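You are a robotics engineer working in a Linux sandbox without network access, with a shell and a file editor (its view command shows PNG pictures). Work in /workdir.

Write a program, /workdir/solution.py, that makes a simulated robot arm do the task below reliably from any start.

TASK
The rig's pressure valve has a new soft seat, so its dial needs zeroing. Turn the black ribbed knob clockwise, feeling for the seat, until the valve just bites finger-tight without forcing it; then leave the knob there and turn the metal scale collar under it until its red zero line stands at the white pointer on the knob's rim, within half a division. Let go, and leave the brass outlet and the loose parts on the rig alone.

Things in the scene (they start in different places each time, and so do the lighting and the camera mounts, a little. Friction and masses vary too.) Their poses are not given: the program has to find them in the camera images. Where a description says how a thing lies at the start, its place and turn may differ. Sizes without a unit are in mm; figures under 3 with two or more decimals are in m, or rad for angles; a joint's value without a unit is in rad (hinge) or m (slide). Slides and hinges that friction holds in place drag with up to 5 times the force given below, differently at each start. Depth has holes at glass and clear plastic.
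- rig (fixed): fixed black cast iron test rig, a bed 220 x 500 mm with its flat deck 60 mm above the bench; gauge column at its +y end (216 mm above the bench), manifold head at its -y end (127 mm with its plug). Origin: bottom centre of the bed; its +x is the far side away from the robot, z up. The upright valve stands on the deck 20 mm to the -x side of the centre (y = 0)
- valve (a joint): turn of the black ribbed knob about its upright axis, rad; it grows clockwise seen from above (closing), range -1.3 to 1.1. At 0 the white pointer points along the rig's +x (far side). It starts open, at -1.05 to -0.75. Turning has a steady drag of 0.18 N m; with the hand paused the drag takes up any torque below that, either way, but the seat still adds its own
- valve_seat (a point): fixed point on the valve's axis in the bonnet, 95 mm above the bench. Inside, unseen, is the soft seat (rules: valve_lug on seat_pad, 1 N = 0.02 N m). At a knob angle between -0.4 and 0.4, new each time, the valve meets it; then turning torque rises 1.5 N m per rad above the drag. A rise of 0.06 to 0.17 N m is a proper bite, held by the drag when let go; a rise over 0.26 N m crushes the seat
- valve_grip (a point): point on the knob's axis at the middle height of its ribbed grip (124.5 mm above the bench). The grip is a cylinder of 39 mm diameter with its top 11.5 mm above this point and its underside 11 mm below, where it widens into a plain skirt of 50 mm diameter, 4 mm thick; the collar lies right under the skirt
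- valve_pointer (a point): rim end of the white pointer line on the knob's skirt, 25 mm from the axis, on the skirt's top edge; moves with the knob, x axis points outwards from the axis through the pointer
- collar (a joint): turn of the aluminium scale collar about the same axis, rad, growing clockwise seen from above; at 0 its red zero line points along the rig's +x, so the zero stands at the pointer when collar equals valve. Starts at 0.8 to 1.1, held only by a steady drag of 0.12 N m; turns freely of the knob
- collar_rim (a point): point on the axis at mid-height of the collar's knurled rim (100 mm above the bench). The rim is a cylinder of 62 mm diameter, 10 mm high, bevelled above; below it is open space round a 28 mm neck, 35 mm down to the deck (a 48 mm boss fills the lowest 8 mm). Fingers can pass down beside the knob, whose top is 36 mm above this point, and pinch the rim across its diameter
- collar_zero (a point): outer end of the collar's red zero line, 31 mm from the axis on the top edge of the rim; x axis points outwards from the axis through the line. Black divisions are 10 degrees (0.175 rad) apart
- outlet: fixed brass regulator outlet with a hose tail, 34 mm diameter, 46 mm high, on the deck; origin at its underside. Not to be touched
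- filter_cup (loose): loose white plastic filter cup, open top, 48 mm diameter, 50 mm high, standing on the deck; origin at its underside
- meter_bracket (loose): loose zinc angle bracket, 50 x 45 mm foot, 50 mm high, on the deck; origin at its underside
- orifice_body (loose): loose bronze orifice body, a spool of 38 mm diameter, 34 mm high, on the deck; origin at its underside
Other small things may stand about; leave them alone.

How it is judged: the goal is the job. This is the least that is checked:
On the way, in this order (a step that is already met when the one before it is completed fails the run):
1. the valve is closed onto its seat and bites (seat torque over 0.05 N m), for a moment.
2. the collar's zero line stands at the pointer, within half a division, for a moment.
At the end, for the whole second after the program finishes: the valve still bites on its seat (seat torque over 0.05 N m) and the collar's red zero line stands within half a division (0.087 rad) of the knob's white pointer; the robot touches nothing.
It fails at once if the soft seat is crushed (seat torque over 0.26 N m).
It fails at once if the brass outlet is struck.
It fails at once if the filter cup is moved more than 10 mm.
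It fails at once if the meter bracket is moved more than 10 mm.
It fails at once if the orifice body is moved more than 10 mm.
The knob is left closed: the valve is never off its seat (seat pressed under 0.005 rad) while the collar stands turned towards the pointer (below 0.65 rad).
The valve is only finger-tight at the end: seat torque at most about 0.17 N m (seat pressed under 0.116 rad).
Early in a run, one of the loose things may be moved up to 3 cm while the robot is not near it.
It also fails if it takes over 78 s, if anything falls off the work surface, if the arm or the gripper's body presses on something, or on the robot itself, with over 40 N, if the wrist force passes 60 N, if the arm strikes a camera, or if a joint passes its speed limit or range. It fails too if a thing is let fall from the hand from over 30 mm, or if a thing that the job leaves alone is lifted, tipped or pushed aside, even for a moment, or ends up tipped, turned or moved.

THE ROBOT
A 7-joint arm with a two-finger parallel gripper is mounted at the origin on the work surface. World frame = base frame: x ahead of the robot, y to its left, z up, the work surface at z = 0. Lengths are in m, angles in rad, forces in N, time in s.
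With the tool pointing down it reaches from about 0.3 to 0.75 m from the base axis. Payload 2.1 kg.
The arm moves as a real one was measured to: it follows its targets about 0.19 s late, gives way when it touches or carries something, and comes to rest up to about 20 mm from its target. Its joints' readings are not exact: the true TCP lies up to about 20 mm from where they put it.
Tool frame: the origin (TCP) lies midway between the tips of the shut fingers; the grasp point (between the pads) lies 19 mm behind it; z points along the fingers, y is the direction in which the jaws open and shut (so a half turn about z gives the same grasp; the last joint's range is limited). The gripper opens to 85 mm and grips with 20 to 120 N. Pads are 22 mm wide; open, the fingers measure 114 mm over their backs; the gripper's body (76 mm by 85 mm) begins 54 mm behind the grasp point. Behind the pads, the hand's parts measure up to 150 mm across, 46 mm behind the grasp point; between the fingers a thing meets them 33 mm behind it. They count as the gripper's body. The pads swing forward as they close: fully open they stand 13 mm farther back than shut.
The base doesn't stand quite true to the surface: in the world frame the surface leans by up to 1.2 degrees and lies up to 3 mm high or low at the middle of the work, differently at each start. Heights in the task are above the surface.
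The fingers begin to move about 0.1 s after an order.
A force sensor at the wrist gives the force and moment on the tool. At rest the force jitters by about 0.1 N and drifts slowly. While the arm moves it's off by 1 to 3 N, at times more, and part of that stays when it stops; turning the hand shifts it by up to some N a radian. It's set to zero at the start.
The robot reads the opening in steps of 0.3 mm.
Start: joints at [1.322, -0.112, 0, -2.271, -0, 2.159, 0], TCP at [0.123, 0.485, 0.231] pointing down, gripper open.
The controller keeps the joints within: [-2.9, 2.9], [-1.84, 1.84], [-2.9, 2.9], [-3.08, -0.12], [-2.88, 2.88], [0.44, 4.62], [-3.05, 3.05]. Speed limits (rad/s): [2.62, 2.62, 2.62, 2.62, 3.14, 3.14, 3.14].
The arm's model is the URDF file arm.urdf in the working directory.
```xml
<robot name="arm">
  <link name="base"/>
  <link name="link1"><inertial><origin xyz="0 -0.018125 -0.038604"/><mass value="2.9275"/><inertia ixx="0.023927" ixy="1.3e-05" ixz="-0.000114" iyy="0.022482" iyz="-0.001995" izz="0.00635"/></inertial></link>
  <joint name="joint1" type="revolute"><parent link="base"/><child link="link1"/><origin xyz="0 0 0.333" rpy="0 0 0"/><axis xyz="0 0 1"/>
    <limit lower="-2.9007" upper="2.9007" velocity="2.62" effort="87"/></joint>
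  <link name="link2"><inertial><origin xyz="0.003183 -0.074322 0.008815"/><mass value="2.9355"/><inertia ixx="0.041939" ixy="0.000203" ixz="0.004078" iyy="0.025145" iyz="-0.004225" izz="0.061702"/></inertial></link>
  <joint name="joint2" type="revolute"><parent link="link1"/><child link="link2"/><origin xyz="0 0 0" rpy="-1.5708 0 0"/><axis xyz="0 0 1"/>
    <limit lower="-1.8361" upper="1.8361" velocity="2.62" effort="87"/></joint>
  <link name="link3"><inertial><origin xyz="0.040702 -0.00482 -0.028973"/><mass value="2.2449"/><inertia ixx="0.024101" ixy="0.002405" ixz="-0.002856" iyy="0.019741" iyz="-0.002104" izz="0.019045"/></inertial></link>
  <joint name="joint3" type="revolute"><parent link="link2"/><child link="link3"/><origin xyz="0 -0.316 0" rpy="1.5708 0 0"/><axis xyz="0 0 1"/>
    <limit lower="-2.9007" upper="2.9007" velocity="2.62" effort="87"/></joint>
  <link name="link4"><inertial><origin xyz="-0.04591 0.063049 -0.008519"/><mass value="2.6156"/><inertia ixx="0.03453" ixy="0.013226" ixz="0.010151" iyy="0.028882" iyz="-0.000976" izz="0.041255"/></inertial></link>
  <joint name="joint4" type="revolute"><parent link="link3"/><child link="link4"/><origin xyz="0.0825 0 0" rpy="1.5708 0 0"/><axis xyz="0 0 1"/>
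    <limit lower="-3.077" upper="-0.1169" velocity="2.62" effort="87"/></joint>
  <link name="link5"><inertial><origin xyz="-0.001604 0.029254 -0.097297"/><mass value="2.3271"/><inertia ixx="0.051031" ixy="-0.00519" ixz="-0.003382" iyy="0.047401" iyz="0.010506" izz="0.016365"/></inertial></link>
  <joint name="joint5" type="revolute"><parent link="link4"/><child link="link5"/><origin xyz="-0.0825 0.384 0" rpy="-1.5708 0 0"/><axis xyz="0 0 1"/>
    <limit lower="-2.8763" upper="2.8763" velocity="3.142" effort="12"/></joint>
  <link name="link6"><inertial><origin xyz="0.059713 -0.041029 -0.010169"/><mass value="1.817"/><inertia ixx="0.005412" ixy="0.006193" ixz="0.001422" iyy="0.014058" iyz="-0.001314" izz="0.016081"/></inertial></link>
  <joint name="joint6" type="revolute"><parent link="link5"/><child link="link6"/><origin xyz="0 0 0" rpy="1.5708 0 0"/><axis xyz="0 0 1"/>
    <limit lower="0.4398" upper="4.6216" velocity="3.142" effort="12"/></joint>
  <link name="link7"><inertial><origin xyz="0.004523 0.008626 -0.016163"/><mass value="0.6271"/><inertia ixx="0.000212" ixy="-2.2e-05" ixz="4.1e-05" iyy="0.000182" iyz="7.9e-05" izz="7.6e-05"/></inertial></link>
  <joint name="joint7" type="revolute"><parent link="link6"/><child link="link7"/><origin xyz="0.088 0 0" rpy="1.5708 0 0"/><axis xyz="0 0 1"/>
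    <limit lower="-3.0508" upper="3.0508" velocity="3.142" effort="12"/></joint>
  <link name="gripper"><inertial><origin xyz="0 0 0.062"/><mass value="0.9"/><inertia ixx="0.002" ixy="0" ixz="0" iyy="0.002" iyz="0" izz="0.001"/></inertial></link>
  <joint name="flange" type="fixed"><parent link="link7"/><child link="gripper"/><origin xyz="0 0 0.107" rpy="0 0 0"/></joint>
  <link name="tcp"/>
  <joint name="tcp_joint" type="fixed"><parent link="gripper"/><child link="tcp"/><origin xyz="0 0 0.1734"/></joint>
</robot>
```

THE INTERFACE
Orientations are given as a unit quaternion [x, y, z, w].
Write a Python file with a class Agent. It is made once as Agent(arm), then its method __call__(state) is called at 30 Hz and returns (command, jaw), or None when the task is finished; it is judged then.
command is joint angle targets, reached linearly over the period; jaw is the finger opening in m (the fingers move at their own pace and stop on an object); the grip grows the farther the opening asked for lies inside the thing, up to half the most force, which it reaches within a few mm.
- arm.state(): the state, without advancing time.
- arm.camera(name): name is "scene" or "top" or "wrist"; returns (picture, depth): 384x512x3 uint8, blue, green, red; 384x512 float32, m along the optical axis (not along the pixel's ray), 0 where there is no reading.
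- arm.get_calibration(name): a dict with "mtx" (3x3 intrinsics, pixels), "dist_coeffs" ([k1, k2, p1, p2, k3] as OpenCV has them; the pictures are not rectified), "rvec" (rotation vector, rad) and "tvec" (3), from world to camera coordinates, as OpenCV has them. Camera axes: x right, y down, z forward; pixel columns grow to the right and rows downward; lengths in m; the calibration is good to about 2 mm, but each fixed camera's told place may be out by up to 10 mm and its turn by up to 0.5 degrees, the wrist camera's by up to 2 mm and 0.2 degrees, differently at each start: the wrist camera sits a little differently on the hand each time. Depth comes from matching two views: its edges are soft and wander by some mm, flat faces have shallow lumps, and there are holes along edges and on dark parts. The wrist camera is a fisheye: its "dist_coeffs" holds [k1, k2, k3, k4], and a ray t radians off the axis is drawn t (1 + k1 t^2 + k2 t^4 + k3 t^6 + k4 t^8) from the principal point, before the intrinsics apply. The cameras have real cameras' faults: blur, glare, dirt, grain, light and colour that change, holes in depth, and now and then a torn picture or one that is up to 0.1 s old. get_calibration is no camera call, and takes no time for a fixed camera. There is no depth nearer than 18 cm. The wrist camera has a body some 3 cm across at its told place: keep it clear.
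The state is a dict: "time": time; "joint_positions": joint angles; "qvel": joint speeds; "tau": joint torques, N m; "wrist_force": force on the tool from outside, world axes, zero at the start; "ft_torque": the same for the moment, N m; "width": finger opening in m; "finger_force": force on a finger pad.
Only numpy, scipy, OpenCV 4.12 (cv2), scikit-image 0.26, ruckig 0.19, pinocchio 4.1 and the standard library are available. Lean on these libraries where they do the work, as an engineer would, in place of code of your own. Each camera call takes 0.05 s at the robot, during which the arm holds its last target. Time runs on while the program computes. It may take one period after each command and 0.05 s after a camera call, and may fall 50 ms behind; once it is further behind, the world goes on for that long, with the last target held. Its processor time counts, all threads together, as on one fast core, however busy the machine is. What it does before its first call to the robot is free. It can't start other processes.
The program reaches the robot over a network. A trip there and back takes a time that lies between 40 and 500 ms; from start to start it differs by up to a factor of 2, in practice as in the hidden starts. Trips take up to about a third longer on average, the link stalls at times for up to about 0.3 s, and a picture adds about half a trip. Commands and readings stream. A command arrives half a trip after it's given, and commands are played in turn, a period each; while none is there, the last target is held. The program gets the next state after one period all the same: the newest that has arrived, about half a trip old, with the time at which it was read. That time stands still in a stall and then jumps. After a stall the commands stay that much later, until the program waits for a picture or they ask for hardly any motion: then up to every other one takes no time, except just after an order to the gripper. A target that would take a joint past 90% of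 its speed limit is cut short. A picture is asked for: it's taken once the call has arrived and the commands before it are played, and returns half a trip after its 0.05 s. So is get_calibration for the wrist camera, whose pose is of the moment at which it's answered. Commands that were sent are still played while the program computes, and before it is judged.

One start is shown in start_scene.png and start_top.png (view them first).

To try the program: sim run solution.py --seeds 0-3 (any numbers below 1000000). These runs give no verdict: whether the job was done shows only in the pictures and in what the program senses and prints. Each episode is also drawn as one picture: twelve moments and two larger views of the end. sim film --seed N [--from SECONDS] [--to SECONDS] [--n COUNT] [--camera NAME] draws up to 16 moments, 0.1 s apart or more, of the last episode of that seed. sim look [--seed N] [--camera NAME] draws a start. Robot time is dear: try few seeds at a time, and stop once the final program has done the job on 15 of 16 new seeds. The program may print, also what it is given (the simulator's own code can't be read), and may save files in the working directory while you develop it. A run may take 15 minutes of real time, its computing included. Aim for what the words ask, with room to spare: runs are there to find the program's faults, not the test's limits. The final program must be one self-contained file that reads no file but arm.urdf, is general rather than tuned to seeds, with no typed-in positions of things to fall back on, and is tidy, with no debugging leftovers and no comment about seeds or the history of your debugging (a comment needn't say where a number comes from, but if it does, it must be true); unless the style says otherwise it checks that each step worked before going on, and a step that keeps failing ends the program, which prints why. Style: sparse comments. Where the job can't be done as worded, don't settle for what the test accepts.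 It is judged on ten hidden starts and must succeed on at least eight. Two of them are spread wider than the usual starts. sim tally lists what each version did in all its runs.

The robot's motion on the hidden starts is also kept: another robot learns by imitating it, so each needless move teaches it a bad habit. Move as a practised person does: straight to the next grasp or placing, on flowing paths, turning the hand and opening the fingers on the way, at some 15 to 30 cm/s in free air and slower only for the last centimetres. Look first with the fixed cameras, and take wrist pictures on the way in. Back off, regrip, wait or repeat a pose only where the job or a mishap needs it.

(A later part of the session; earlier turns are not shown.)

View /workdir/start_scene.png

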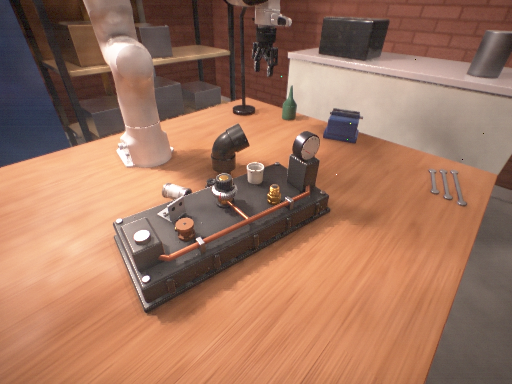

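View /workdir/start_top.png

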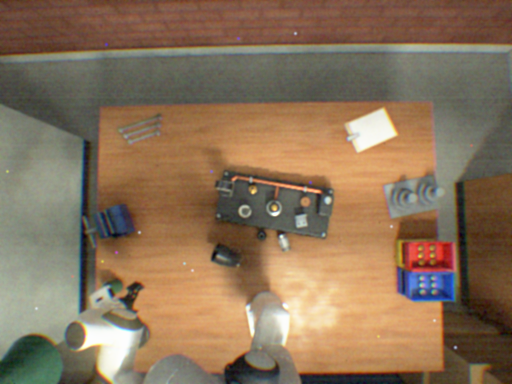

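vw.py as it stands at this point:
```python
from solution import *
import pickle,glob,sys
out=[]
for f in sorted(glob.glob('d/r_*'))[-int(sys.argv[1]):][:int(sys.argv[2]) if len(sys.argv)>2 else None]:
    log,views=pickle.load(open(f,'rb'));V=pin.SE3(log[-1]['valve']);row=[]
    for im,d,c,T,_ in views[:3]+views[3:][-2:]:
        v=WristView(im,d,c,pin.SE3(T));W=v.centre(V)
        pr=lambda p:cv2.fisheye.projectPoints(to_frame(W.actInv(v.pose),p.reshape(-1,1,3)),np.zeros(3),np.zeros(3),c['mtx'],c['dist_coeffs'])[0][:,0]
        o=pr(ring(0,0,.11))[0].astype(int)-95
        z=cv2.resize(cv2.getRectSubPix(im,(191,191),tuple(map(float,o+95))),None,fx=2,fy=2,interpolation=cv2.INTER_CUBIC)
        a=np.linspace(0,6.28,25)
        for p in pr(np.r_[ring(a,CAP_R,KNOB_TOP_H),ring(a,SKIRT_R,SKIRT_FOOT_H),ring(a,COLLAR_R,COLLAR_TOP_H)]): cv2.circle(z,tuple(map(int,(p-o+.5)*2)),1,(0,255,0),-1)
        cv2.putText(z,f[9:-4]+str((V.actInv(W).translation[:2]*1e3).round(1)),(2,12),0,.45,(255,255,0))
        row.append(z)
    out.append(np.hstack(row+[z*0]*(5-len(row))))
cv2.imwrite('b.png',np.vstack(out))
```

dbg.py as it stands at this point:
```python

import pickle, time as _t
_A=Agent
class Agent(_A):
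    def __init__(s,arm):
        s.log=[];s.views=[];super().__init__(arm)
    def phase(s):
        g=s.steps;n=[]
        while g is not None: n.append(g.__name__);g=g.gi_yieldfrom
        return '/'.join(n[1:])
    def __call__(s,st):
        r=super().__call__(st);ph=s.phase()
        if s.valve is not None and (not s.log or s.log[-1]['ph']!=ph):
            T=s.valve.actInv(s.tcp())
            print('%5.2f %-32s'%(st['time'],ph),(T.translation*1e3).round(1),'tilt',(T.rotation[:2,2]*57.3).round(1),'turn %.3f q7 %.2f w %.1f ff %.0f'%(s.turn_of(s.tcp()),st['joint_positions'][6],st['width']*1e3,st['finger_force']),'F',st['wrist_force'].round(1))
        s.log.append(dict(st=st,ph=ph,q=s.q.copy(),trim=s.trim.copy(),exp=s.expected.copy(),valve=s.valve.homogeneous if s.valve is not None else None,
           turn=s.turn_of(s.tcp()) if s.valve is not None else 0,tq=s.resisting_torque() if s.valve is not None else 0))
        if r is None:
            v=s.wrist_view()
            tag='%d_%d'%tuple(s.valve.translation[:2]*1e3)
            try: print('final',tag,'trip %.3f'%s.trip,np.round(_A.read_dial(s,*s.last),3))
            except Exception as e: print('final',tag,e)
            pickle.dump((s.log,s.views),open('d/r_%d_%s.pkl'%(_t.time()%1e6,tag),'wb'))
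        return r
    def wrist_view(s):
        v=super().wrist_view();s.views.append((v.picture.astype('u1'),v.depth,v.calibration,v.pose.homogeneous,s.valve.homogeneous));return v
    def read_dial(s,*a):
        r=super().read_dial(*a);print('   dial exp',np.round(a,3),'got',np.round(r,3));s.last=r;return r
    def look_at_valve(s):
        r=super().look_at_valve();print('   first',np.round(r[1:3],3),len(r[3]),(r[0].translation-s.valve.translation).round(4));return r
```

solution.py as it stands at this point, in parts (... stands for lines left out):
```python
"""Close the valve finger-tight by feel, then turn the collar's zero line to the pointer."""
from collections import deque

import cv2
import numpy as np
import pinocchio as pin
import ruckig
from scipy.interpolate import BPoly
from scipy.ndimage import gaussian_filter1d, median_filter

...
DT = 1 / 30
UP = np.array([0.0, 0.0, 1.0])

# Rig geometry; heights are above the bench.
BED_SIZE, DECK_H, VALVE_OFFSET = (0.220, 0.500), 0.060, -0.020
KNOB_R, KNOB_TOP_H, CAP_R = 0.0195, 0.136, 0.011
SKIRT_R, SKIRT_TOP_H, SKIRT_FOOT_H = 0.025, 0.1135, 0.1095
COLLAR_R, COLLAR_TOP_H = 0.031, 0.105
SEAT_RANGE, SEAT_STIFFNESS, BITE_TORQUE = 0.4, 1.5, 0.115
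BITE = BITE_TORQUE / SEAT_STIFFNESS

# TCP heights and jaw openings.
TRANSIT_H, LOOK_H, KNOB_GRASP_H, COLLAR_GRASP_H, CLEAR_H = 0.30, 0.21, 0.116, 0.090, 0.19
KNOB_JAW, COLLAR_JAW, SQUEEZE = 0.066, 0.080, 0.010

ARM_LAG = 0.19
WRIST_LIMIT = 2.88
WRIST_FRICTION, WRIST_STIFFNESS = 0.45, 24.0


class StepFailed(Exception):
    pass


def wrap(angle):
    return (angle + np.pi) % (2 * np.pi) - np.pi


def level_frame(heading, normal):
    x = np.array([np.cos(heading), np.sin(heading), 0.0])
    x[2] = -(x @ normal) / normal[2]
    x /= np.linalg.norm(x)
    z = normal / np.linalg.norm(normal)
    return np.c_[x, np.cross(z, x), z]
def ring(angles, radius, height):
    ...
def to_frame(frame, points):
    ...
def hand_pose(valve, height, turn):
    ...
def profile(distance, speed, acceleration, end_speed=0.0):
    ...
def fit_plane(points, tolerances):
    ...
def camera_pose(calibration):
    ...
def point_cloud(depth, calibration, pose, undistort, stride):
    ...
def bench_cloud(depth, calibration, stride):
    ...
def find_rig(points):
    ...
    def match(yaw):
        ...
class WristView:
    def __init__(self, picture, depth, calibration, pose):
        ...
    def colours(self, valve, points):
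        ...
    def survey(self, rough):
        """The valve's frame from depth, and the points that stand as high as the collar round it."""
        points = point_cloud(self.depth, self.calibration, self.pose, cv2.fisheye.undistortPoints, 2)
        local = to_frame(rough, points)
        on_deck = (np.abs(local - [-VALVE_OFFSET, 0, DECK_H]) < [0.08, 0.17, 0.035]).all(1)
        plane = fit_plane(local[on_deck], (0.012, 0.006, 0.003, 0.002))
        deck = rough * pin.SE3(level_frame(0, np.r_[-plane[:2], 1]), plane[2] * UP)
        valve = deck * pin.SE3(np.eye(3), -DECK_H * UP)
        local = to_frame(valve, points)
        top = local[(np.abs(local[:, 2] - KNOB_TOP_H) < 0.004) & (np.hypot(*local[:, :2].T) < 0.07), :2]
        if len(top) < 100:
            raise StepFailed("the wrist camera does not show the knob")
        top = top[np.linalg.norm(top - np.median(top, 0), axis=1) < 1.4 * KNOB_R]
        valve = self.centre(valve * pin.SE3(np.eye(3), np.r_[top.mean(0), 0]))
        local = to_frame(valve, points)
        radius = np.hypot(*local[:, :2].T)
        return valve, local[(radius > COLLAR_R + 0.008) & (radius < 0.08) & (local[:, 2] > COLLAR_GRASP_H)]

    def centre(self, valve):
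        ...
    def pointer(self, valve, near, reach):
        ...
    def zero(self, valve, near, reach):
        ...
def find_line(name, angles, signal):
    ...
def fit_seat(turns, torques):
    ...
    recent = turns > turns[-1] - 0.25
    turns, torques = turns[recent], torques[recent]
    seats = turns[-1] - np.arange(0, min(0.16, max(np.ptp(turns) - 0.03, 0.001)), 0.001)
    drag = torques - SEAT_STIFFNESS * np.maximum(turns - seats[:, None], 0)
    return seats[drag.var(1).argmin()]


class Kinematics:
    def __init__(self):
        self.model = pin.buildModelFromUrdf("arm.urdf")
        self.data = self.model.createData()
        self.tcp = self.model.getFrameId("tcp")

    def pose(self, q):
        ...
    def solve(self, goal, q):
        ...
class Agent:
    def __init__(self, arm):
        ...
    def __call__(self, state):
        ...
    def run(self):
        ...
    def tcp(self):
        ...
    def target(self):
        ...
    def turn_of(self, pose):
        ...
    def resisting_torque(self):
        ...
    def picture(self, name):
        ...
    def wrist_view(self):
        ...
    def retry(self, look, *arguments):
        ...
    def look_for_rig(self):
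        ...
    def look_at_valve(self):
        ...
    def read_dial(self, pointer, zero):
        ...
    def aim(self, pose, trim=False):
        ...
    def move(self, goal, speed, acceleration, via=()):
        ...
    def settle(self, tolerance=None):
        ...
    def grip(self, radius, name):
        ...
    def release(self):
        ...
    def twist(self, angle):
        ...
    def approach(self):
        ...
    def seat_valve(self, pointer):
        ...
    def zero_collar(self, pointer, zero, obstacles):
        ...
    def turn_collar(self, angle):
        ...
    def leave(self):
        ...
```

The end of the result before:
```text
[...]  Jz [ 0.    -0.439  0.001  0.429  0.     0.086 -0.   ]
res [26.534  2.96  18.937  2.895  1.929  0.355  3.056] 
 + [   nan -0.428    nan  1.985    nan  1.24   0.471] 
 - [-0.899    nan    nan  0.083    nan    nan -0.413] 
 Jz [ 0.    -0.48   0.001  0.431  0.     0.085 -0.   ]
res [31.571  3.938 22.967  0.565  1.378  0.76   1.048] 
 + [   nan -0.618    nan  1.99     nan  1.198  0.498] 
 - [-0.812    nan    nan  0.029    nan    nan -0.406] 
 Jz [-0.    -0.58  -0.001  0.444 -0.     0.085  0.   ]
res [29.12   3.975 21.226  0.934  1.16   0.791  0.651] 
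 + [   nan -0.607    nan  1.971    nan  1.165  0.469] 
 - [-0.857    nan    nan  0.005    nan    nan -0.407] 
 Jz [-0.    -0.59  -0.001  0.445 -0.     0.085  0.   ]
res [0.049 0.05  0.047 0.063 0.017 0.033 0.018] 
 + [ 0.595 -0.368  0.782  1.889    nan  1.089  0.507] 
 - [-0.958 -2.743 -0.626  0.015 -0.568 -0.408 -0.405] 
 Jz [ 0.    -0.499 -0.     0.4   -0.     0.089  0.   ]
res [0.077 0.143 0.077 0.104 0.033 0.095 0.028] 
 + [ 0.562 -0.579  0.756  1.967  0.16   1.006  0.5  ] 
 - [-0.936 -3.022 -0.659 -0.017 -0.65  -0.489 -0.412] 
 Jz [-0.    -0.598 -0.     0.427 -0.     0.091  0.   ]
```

```bash
cd /workdir; python - <<'E'
s=open('solution.py').read()
s=s.replace('from collections import deque\n\n','')
s=s.replace('0.4, 1.5, 0.115','0.4, 1.5, 0.11').replace('0.30, 0.21, 0.116, 0.090, 0.19','0.30, 0.215, 0.116, 0.090, 0.18')
a=s.index('ARM_LAG = ');b=s.index('class StepFailed')
s=s[:a]+'''# The arm's servo: a soft spring towards its target, working against joint friction.
ARM_LAG, WRIST_LIMIT = 0.19, 2.9
JOINT_STIFFNESS = np.diag([40, 30, 50, 25, 35, 25, 10])
FLANGE_STIFFNESS = np.diag([400, 400, 400, 15, 15, 15])
JOINT_FRICTION = np.array([0.76, 1.2, 0.7, 0.97, 0.4, 0.75, 0.45])
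JOINT_BIAS = np.array([-0.18, -1.65, 0.06, 0.97, -0.22, 0.3, 0.04])


'''+s[b:]
s=s.replace('''        on_deck = (np.abs(local - [-VALVE_OFFSET, 0, DECK_H]) < [0.08, 0.17, 0.035]).all(1)
        plane = fit_plane(local[on_deck], (0.012, 0.006, 0.003, 0.002))
''','''        across = np.abs(local[:, 0] + VALVE_OFFSET)
        local[across > 0.15, 2] += DECK_H
        flat = (np.abs(across - BED_SIZE[0] / 2) > 0.04) & (np.abs(local - DECK_H * UP) < [0.3, 0.17, 0.04]).all(1)
        plane = fit_plane(local[flat], (0.02, 0.01, 0.005, 0.003, 0.002))
''').replace('len(top) < 100','len(top) < 60')
a=s.index('class Kinematics')
s=s[:a]+'''def fit_axis(turns, positions):
    """Where the axis lies, given that shut jaws centre the hand on it at every turn."""
    jaw = np.c_[np.sin(turns), np.cos(turns)]
    offsets = (jaw * np.array(positions)[:, :2]).sum(1)
    return np.r_[np.linalg.solve(jaw.T @ jaw + 0.005 * len(jaw) * np.eye(2), jaw.T @ offsets), 0]


def blocked(obstacles, first_turn, last_turn, margin):
    """How many obstacle points the fingers meet: open at both ends, shut on the collar between."""
    turns = np.linspace(first_turn, last_turn, 12)
    backs = np.r_[COLLAR_JAW / 2, np.full(10, COLLAR_R), COLLAR_JAW / 2] + FINGER_THICKNESS
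    beside, along = (np.abs(obstacles @ ring(turns + quarter, 1, 0).T) for quarter in (0, np.pi / 2))
    return ((beside < FINGER_WIDTH / 2 + margin) & (along < backs + margin)).any(1).sum()


'''+s[a:]
s=s.replace("KNOB_JAW, COLLAR_JAW, SQUEEZE = 0.066, 0.080, 0.010","KNOB_JAW, COLLAR_JAW, SQUEEZE = 0.062, 0.078, 0.010\nFINGER_WIDTH, FINGER_THICKNESS = 0.022, 0.015")
a=s.index('class Agent')
s=s[:a].rstrip()+'''

    def deflection(self, q, torque):
        """The target offset that makes the servo give these joint torques."""
        jacobian = pin.computeFrameJacobian(self.model, self.data, q, self.flange)
        return np.linalg.solve(JOINT_STIFFNESS + jacobian.T @ FLANGE_STIFFNESS @ jacobian, torque)


class Agent:
    def __init__(self, arm):
        self.arm = arm
        self.kinematics = Kinematics()
        self.state = arm.state()
        self.q = np.array(self.state["joint_positions"])
        self.jaw = 0.085
        self.holding = False
        self.load = 0.0
        self.assist = np.zeros(7)
        self.trim = np.zeros(7)
        self.trip = 0.5
        self.valve = None
        self.wrist_calibration = arm.get_calibration("wrist")
        self.camera_mount = self.tcp().actInv(camera_pose(self.wrist_calibration))
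        self.steps = self.run()

    def __call__(self, state):
        self.state = state
        try:
            next(self.steps)
        except StopIteration:
            return None
        # Just under the full friction is fed forward, so that a joint cannot overshoot.
        push = np.tanh((self.q - self.state["joint_positions"]) / 0.0015)
        if self.holding:
            push[:6] = 0
        torque = JOINT_BIAS + 0.95 * JOINT_FRICTION * push
        torque[6] += self.load
        self.assist += 0.25 * (torque - self.assist)
        return self.q + self.trim + self.kinematics.deflection(self.q, self.assist), self.jaw

    def run(self):
        try:
            pointer, zero, obstacles = yield from self.approach()
            pointer += yield from self.seat_valve(pointer)
            yield from self.reach_collar(pointer, zero, obstacles)
            yield from self.zero_collar(pointer, zero)
        except StepFailed as reason:
            print(f"Stopped: {reason}.")
        try:
            yield from self.leave()
        except StepFailed as reason:
            print(f"Could not withdraw: {reason}.")

    # Sensing

    def tcp(self):
        return self.kinematics.pose(np.asarray(self.state["joint_positions"]))

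    def target(self):
        return self.kinematics.pose(self.q)

    def turn_of(self, pose):
        x, y, _ = self.valve.actInv(pose).rotation[:, 0]
        return np.pi / 2 + np.arctan2(x, y)

    def resisting_torque(self):
        return -self.tcp().rotation[:, 2] @ self.state["ft_torque"]

    def picture(self, name):
        start = self.arm.state()["time"]
        images = self.arm.camera(name)
        self.state = self.arm.state()
        self.trip = min(self.trip, max((self.state["time"] - start - 0.05) / 1.5, 0.04))
        return images

    def wrist_view(self):
        return WristView(*self.picture("wrist"), self.wrist_calibration, self.tcp() * self.camera_mount)

    def retry(self, look, *arguments):
        for _ in range(4):
            try:
                return look(*arguments)
            except StepFailed:
                yield
        return look(*arguments)

    def look_for_rig(self):
        return find_rig(np.vstack([bench_cloud(self.picture(name)[1], self.arm.get_calibration(name), stride)
                                   for name, stride in (("top", 1), ("scene", 2))]))

    def look_at_valve(self):
        view = self.wrist_view()
        valve, obstacles = view.survey(self.valve)
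        return valve, view.pointer(valve, POINTER_START, 0.45), view.zero(valve, ZERO_START, 0.45), obstacles

    def read_dial(self, pointer, zero):
        view = self.wrist_view()
        valve = view.centre(self.valve)
        return view.pointer(valve, pointer, 0.25), view.zero(valve, zero, 0.4)

    # Motion

    def move(self, goal, speed, acceleration, via=()):
        start = self.target()
        curve = BPoly(np.array([start.translation, *via, goal.translation])[:, None], [0, 1])
        knots = np.linspace(0, 1, 200)
        length = np.r_[0, np.linalg.norm(np.diff(curve(knots), axis=0), axis=1).cumsum()]
        rotation = pin.log3(start.rotation.T @ goal.rotation)
        travel, turning = profile(length[-1], speed, acceleration), profile(np.linalg.norm(rotation), 1.2, 2.5)
        for share in max(travel, turning, key=len):
            position = curve(np.interp(share * length[-1], length, knots))
            self.q = self.kinematics.solve(pin.SE3(start.rotation @ pin.exp3(share * rotation), position), self.q)
            yield
            if np.linalg.norm(self.state["wrist_force"]) > 20:
                self.stay()
                raise StepFailed("the hand met something on its way")

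    def stay(self):
        self.q, self.trim, self.load = np.array(self.state["joint_positions"]), np.zeros(7), 0.0

    def settle(self, tolerance, joint_speed):
        """Wait until the hand is this near its target and this slow, trimming out any shortfall."""
        for _ in range(120):
            speed = np.abs(self.state["qvel"]).max()
            if speed < joint_speed and (np.abs(self.target().actInv(self.tcp()).translation) < tolerance).all():
                return
            if speed < 0.02 and not self.holding:
                self.trim += 1.5 * DT * (self.q - self.state["joint_positions"])
            yield
        raise StepFailed("the hand did not reach its target")

    def turn_to(self, turn):
        """Turn the wrist against the measured drag of what the hand holds."""
        self.q[6] += turn - self.turn_of(self.target())
        self.load = self.resisting_torque()
        if abs(self.q[6]) > WRIST_LIMIT + 0.1:
            raise StepFailed("the wrist has run out of turn")

    def grip(self, radius, name):
        held = 0
        for _ in range(90):
            self.jaw = max(self.jaw - 0.07 * DT, 2 * radius - SQUEEZE)
            yield
            held = held + 1 if self.state["finger_force"] > 15 and abs(self.state["width"] - 2 * radius) < 0.008 else 0
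            if held > 4:
                self.holding = True
                return self.stay()
        raise StepFailed(f"the fingers did not close on the {name}")

    def release(self):
        self.stay()
        self.jaw = COLLAR_JAW
        clear = min(self.state["width"] + 0.012, COLLAR_JAW - 0.005)
        for _ in range(90):
            if self.state["width"] > clear:
                self.holding = False
                return
            yield
        raise StepFailed("the fingers did not open")

    # The job

    def approach(self):
        self.valve = yield from self.retry(self.look_for_rig)
        # The camera goes to the rig's far side, where the marks are, as far as the wrist allows.
        x, y, _ = self.valve.translation @ self.valve.rotation
        turn = max(0.6, np.pi - WRIST_LIMIT - np.arctan2(y, x))
        look = hand_pose(self.valve, LOOK_H, turn)
        look.translation -= look.rotation[:, :2] @ self.camera_mount.translation[:2] / 2
        start = self.target().translation
        via = [np.r_[(start + share * (look.translation - start))[:2], TRANSIT_H] for share in (0.4, 0.95)]
        yield from self.move(look, 0.28, 0.5, via)
        yield from self.settle(0.02, 0.03)
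        self.valve, pointer, zero, obstacles = yield from self.retry(self.look_at_valve)
        self.jaw = KNOB_JAW
        via = [self.valve.act(height * UP) for height in (LOOK_H - 0.03, LOOK_H - 0.05)]
        yield from self.move(hand_pose(self.valve, KNOB_GRASP_H, turn), 0.16, 0.3, via)
        yield from self.settle([0.003, 0.003, 0.0025], 0.08)
        return pointer, zero, obstacles

    def seat_valve(self, pointer):
        """Turn the knob until the seat bites; returns the angle it was turned by."""
        yield from self.grip(KNOB_R, "knob")
        start = aim = self.turn_of(self.tcp())
        speed = 0.05 / (ARM_LAG + self.trip)
        free = max(-SEAT_RANGE - 0.1 - pointer, 0.08)
        for aim in start + free * profile(free, 0.7, 2.0, speed):
            self.turn_to(aim)
            yield
        readings = {}
        for _ in range(900):
            turn = self.turn_of(self.tcp())
            if turn < start + 0.03:
                readings.clear()
            readings[self.state["time"]] = turn, self.resisting_torque(), to_frame(self.valve, self.tcp().translation)
            turns, torques, positions = zip(*readings.values())
            seat = fit_seat(turns, torques)
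            if turn - seat > BITE - 0.003:
                print(f"Valve seated with a rise of about {SEAT_STIFFNESS * (turn - seat):.2f} N m.")
                self.valve = self.valve * pin.SE3(np.eye(3), fit_axis(turns, positions))
                return turn - start
            if pointer + turn - start > SEAT_RANGE + 0.4:
                break
            # Never aim much more than one bite past where the knob last ran free, however late the readings.
            aim += np.clip(0.5 * (seat + BITE + 0.006 - aim), -speed * DT, speed * DT)
            self.turn_to(aim)
            yield
        raise StepFailed("the seat was not felt")

    def reach_collar(self, pointer, zero, obstacles):
        """Drop to the collar with the least turn that leaves wrist travel, room and a view of the marks."""
        yield from self.release()
        now, gap = self.turn_of(self.target()), zero - pointer
        lowest = max(now - self.q[6] - WRIST_LIMIT + 0.05, pointer - 0.8) + gap
        highest = max(pointer + 1.6 + gap, lowest)
        turns = np.clip(now + np.linspace(-1.5, 1.5, 31), lowest, highest)
        turn = min(turns, key=lambda t: (blocked(obstacles, t, t - gap, 0.006) // 5, abs(t - now)))
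        if blocked(obstacles, turn, turn - gap, 0) > 15:
            raise StepFailed("there is no room for the fingers beside the collar")
        yield from self.move(hand_pose(self.valve, COLLAR_GRASP_H, turn), 0.1, 0.3)
        yield from self.settle([0.003, 0.003, 0.002], 0.08)

    def zero_collar(self, pointer, zero):
        yield from self.grip(COLLAR_R, "collar")
        for _ in range(4):
            zero += yield from self.turn_collar(pointer - zero)
            pointer, zero = yield from self.retry(self.read_dial, pointer, zero)
            if abs(zero - pointer) < 0.04:
                print(f"Zero line {zero - pointer:+.3f} rad from the pointer.")
                return
        raise StepFailed("the zero line would not come to the pointer")

    def turn_collar(self, angle):
        start = self.turn_of(self.tcp())
        for share in np.r_[profile(abs(angle), 0.9, 2.0), np.ones(60)]:
            self.turn_to(start + share * angle)
            yield
            turned = self.turn_of(self.tcp()) - start
            if (angle - turned) * np.sign(angle) < 0.006:
                return turned
        raise StepFailed("the collar would not turn")

    def leave(self):
        if self.valve is None:
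            return
        rise = CLEAR_H - to_frame(self.valve, self.tcp().translation)[2]
        if rise > 0:
            yield from self.release()
            yield from self.move(pin.SE3(np.eye(3), rise * self.valve.rotation[:, 2]) * self.target(), 0.2, 0.5)
'''
s=s.replace('''        self.tcp = self.model.getFrameId("tcp")\n''','''        self.tcp, self.flange = self.model.getFrameId("tcp"), self.model.getFrameId("gripper")\n''')
s=s.replace('SEAT_RANGE, SEAT_S','POINTER_START, ZERO_START = -0.9, 0.95  # middles of the arcs searched for the marks\nSEAT_RANGE, SEAT_S')
s=s.replace('''def wrap(angle):
    return (angle + np.pi) % (2 * np.pi) - np.pi


''','')
open('solution.py','w').write(s)
d=open('dbg.py').read()
d=d.replace("            v=s.wrist_view()\n","            s.arm.camera('top');s.arm.camera('top')\n")
d=d.replace("        if r is None:\n","""        if r is None:
            i=[i for i,l in enumerate(s.log) if l['ph']=='seat_valve']
            if i:
                L=[l for l in s.log[i[0]:i[-1]+25] if l['st']['finger_force']>55];a=np.array([l['turn'] for l in L]);y=np.array([l['tq'] for l in L]);top=a.max()
                m=(a>max(top-.3,a[0]+.05))&(np.arange(len(a))<len(i)+3);a=a[m];y=y[m]
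                def f(c):
                    A=np.c_[a*0+1,np.maximum(a-c,0)];x=np.linalg.lstsq(A,y,rcond=None)[0];return np.std(A@x-y),c,x[0],x[1]
                e,c,b,sl=min(map(f,top-np.arange(.03,.16,.001)))
                print('SEAT drag %.2f slope %.2f pen %.3f rise %.3f rms %.3f'%(b,sl,top-c,sl*(top-c),e))
""")
open('dbg.py','w').write(d)
E
cat solution.py dbg.py > dev.py; sim run dev.py --seeds 2-4; python pl.py 3; python vw.py 3
```

```text
seed 2: stopped at 0.67 s: the program stopped with an error, or used up its computing time (0.67 s)
  peaks (forces smoothed over 0.04 s; joint_speed as a share of its limit): {'wrist_N': 0.07, 'joint_speed': 0.0}
  printed:
    Traceback (most recent call last):
      File "/workdir/dev.py", line 515, in __call__
        s.log.append(dict(st=st,ph=ph,q=s.q.copy(),trim=s.trim.copy(),exp=s.expected.copy(),valve=s.valve.homogeneous if s.valve is not None else None,
                                                                          ^^^^^^^^^^
    AttributeError: 'Agent' object has no attribute 'expected'
     0.18 approach/move                    [-599.2  417.4  230.5] tilt [ 0.  -0.1] turn 1.535 q7 0.00 w 85.4 ff 0 F [-0.2 -0.2  0.2]
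seed 3: stopped at 0.62 s: the program stopped with an error, or used up its computing time (0.62 s)
  peaks (forces smoothed over 0.04 s; joint_speed as a share of its limit): {'wrist_N': 0.03, 'joint_speed': 0.0}
  printed:
    Traceback (most recent call last):
      File "/workdir/dev.py", line 515, in __call__
        s.log.append(dict(st=st,ph=ph,q=s.q.copy(),trim=s.trim.copy(),exp=s.expected.copy(),valve=s.valve.homogeneous if s.valve is not None else None,
                                                                          ^^^^^^^^^^
    AttributeError: 'Agent' object has no attribute 'expected'
     0.07 approach/move                    [-294.   474.4  230.5] tilt [-0.  -0.1] turn 1.880 q7 -0.00 w 85.4 ff 0 F [-0.  -0.1  0.1]
seed 4: stopped at 0.56 s: the program stopped with an error, or used up its computing time (0.56 s)
  peaks (forces smoothed over 0.04 s; joint_speed as a share of its limit): {'wrist_N': 0.05, 'joint_speed': 0.0}
  printed:
    Traceback (most recent call last):
      File "/workdir/dev.py", line 515, in __call__
        s.log.append(dict(st=st,ph=ph,q=s.q.copy(),trim=s.trim.copy(),exp=s.expected.copy(),valve=s.valve.homogeneous if s.valve is not None else None,
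                                                                          ^^^^^^^^^^
    AttributeError: 'Agent' object has no attribute 'expected'
     0.06 approach/move                    [-500.9  341.   230.5] tilt [ 0.  -0.1] turn 1.520 q7 -0.00 w 85.4 ff 0 F [-0.1  0.   0.1]
3 run
```

```bash
cd /workdir; sed -i 's/trim=s.trim.copy(),exp=s.expected.copy()/trim=(r[0]-s.q if r else s.trim),exp=s.q.copy()/' dbg.py; cat solution.py dbg.py > dev.py; sim run dev.py --seeds 2-4; python pl.py 3; python vw.py 3
```

View /workdir/a.png

View /workdir/b.png

```text
seed 2: ran (18.82 s)
  peaks (forces smoothed over 0.04 s; joint_speed as a share of its limit): {'wrist_N': 12.2, 'joint_speed': 0.34}
  printed:
     0.18 approach/move                    [-599.2  417.4  230.5] tilt [ 0.  -0.1] turn 1.535 q7 0.00 w 85.4 ff 0 F [-0.2 -0.2  0.2]
     3.96 approach/settle                  [-41.2  11.4 224.3] tilt [ 0. -0.] turn 0.622 q7 -2.35 w 84.9 ff 0 F [ 1.  -0.2 -0.2]
       first [-0.851  0.899] 0 [ 0.0123 -0.0127  0.0071]
     4.22 approach/move                    [-40.6  18.1 206.7] tilt [-2.2  0.3] turn 0.603 q7 -2.37 w 84.9 ff 0 F [ 0.2  0.4 -0.4]
     5.92 approach/settle                  [  1.5  -1.1 120.1] tilt [-0.5  0. ] turn 0.600 q7 -2.41 w 62.0 ff 0 F [-0.1 -0.5 -0.3]
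     6.03 seat_valve/grip                  [  0.9  -1.1 114.3] tilt [-0.4  0. ] turn 0.599 q7 -2.41 w 62.0 ff 0 F [-0.4  0.7  0.2]
     6.79 seat_valve                       [ -0.   -1.7 115.1] tilt [-0.1 -0.1] turn 0.600 q7 -2.40 w 37.0 ff 63 F [ 0.5 -0.5 -0.9]
    Valve seated with a rise of about 0.11 N m.
    10.95 reach_collar/release             [  1.   -3.9 115.1] tilt [-0.6 -0.5] turn 1.299 q7 -1.70 w 37.0 ff 64 F [-6.8 -1.6  4.4]
    11.29 reach_collar/move                [  0.4  -4.1 114.4] tilt [-0.7 -0.6] turn 1.305 q7 -1.69 w 50.2 ff 0 F [0.1 0.  0.6]
    12.12 reach_collar/settle              [ 0.7 -3.1 99.3] tilt [-0.2 -0.4] turn 1.299 q7 -1.70 w 78.0 ff 0 F [ 0.3  0.  -0.7]
    12.28 zero_collar/grip                 [-0.1 -2.  90. ] tilt [-0.2 -0.4] turn 1.297 q7 -1.70 w 78.0 ff 0 F [-0.  -0.3  0. ]
    12.93 zero_collar/turn_collar          [-0.4 -1.7 88.7] tilt [-0.1 -0.4] turn 1.296 q7 -1.70 w 59.7 ff 69 F [ 2.3 -1.3 -1.6]
       dial exp [-0.152 -0.147] got [-0.16  -0.146]
    Zero line +0.014 rad from the pointer.
    15.02 leave/release                    [ 1.9  0.5 88.6] tilt [ 0.2 -0.3] turn 0.244 q7 -2.74 w 59.7 ff 69 F [ 5.9  1.9 -3.9]
    15.60 leave/move                       [ 1.3  0.5 86.6] tilt [ 0.  -0.3] turn 0.243 q7 -2.75 w 73.4 ff 0 F [-0.4  0.4 -0.4]
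    16.69                                  [  3.6  -0.6 168.6] tilt [ 0.1 -0.5] turn 0.245 q7 -2.75 w 78.0 ff 0 F [-0.8  0.5  0.3]
    SEAT drag 0.79 slope 0.96 pen 0.105 rise 0.101 rms 0.009
    final 590_-95 trip 0.100 [-0.165 -0.149]
seed 3: ran (19.32 s)
  peaks (forces smoothed over 0.04 s; joint_speed as a share of its limit): {'wrist_N': 14.73, 'joint_speed': 0.44}
  printed:
     0.07 approach/move                    [-294.   474.4  230.5] tilt [-0.  -0.1] turn 1.880 q7 -0.00 w 85.4 ff 0 F [-0.  -0.1  0.1]
     3.33 approach/settle                  [-39.3  14.4 229.3] tilt [0.3 0.1] turn 0.644 q7 -2.46 w 84.9 ff 0 F [ 0.6 -1.9 -0.6]
       first [-0.856  0.989] 0 [ 0.0186 -0.0028  0.0054]
     3.63 approach/move                    [-42.4  11.8 209.7] tilt [-3.3  0.8] turn 0.603 q7 -2.51 w 84.9 ff 0 F [-0.  -0.1 -0.8]
     5.38 approach/settle                  [  0.9  -0.3 123.7] tilt [-0.5  0.1] turn 0.597 q7 -2.53 w 62.0 ff 0 F [ 0.5 -0.  -0.4]
     5.55 seat_valve/grip                  [ -0.8  -0.3 115. ] tilt [-0.5  0. ] turn 0.597 q7 -2.52 w 62.0 ff 0 F [ 0.  -0.3 -1.1]
     6.32 seat_valve                       [ -0.2  -0.4 116.5] tilt [-0.1  0. ] turn 0.599 q7 -2.52 w 37.0 ff 62 F [ 0.8 -0.1 -1.2]
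    Valve seated with a rise of about 0.11 N m.
    11.16 reach_collar/release             [  0.6  -4.2 116.5] tilt [-0.4 -0.1] turn 1.390 q7 -1.73 w 37.0 ff 63 F [-6.1 -3.7  3.9]
    11.54 reach_collar/move                [ -0.   -4.2 116. ] tilt [-0.5 -0.1] turn 1.396 q7 -1.72 w 50.2 ff 0 F [-0.3 -0.2  0.1]
    12.38 reach_collar/settle              [ 1.000e-01 -2.300e+00  1.029e+02] tilt [ 0. -0.] turn 1.389 q7 -1.73 w 78.0 ff 0 F [-0.3  0.6 -0.3]
    12.61 zero_collar/grip                 [-1.2 -0.4 90.9] tilt [-0.1  0. ] turn 1.389 q7 -1.72 w 78.0 ff 0 F [-0.   0.1 -0.7]
    13.28 zero_collar/turn_collar          [-0.7 -0.2 90.5] tilt [-0.1  0. ] turn 1.390 q7 -1.72 w 59.4 ff 68 F [-0.1 -0.7 -1.7]
       dial exp [-0.065 -0.06 ] got [-0.077 -0.055]
    Zero line +0.021 rad from the pointer.
    15.51 leave/release                    [ 0.6  1.  90.5] tilt [-0.  0.] turn 0.334 q7 -2.77 w 59.4 ff 68 F [ 5.7  3.4 -6.6]
    16.10 leave/move                       [ 0.   1.  89.2] tilt [-0.2  0. ] turn 0.334 q7 -2.78 w 72.2 ff 0 F [-0.8  0.4 -1. ]
    17.21                                  [ 1.800e+00 -1.000e-01  1.682e+02] tilt [-0.2 -0.2] turn 0.334 q7 -2.78 w 78.0 ff 0 F [ 0.3 -0.4  0.5]
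    SEAT drag 0.32 slope 1.00 pen 0.106 rise 0.106 rms 0.008
    final 459_27 trip 0.133 [-0.08  -0.058]
seed 4: ran (21.57 s)
  peaks (forces smoothed over 0.04 s; joint_speed as a share of its limit): {'wrist_N': 12.57, 'joint_speed': 0.36}
  printed:
     0.06 approach/move                    [-500.9  341.   230.5] tilt [ 0.  -0.1] turn 1.520 q7 -0.00 w 85.4 ff 0 F [-0.1  0.   0.1]
     3.39 approach/settle                  [-43.   13.4 232.2] tilt [0.3 0.1] turn 0.637 q7 -2.13 w 84.9 ff 0 F [ 2.4 -0.7  0.1]
       first [-0.788  0.83 ] 0 [ 0.0243 -0.014   0.0108]
     3.70 approach/move                    [-54.4  13.6 203.9] tilt [-1.8  0.8] turn 0.602 q7 -2.17 w 84.9 ff 0 F [ 0.8 -0.  -0.4]
     5.45 approach/settle                  [-1.000e-01 -1.000e+00  1.362e+02] tilt [-0.3  0.2] turn 0.600 q7 -2.22 w 62.0 ff 0 F [ 0.2 -0.4 -1.5]
     5.72 seat_valve/grip                  [  2.   -0.3 115.8] tilt [-0.4 -0. ] turn 0.595 q7 -2.22 w 62.0 ff 0 F [ 1.  -0.7  0.3]
     6.62 seat_valve                       [ -1.1  -3.1 116. ] tilt [-0.1 -0.2] turn 0.599 q7 -2.21 w 37.0 ff 63 F [ 0.9 -1.7 -0.4]
    Valve seated with a rise of about 0.11 N m.
    13.81 reach_collar/release             [-1.000e-01 -5.600e+00  1.161e+02] tilt [-0.6 -0.6] turn 1.571 q7 -1.24 w 37.0 ff 63 F [-7.7 -0.   4.4]
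    14.28 reach_collar/move                [ -0.7  -5.8 115.5] tilt [-0.7 -0.6] turn 1.576 q7 -1.23 w 57.6 ff 0 F [ 0.1 -0.1 -0.1]
    15.12 reach_collar/settle              [  1.2  -3.8 106.2] tilt [-0.  -0.3] turn 1.570 q7 -1.23 w 78.0 ff 0 F [-0.1  0.6 -0.1]
    15.38 zero_collar/grip                 [ 0.1 -1.3 90.6] tilt [ 0.  -0.3] turn 1.565 q7 -1.23 w 78.0 ff 0 F [ 0.6  0.2 -0.1]
    16.11 zero_collar/turn_collar          [-1.2 -1.1 89.7] tilt [-0.2 -0.3] turn 1.565 q7 -1.23 w 59.7 ff 66 F [ 0.4 -0.1 -3.4]
       dial exp [0.183 0.188] got [0.185 0.185]
    Zero line +0.000 rad from the pointer.
    17.88 leave/release                    [-0.1 -0.8 89.6] tilt [-0.1 -0.2] turn 0.919 q7 -1.88 w 59.7 ff 66 F [ 5.5  1.5 -4.9]
    18.43 leave/move                       [-0.6 -0.9 88.1] tilt [-0.2 -0.3] turn 0.918 q7 -1.88 w 73.4 ff 0 F [-0.1 -0.1 -0.1]
    19.55                                  [  1.6  -1.5 170.5] tilt [ 0.1 -0.5] turn 0.918 q7 -1.88 w 78.0 ff 0 F [ 0.3 -0.1  0.4]
    SEAT drag 0.66 slope 1.22 pen 0.086 rise 0.105 rms 0.009
    final 519_-1 trip 0.111 [0.186 0.193]
seed 2 drawn, picture: /workdir/pics/film_18_2.png
seed 3 drawn, picture: /workdir/pics/film_18_3.png
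seed 4 drawn, picture: /workdir/pics/film_18_4.png
3 run
```

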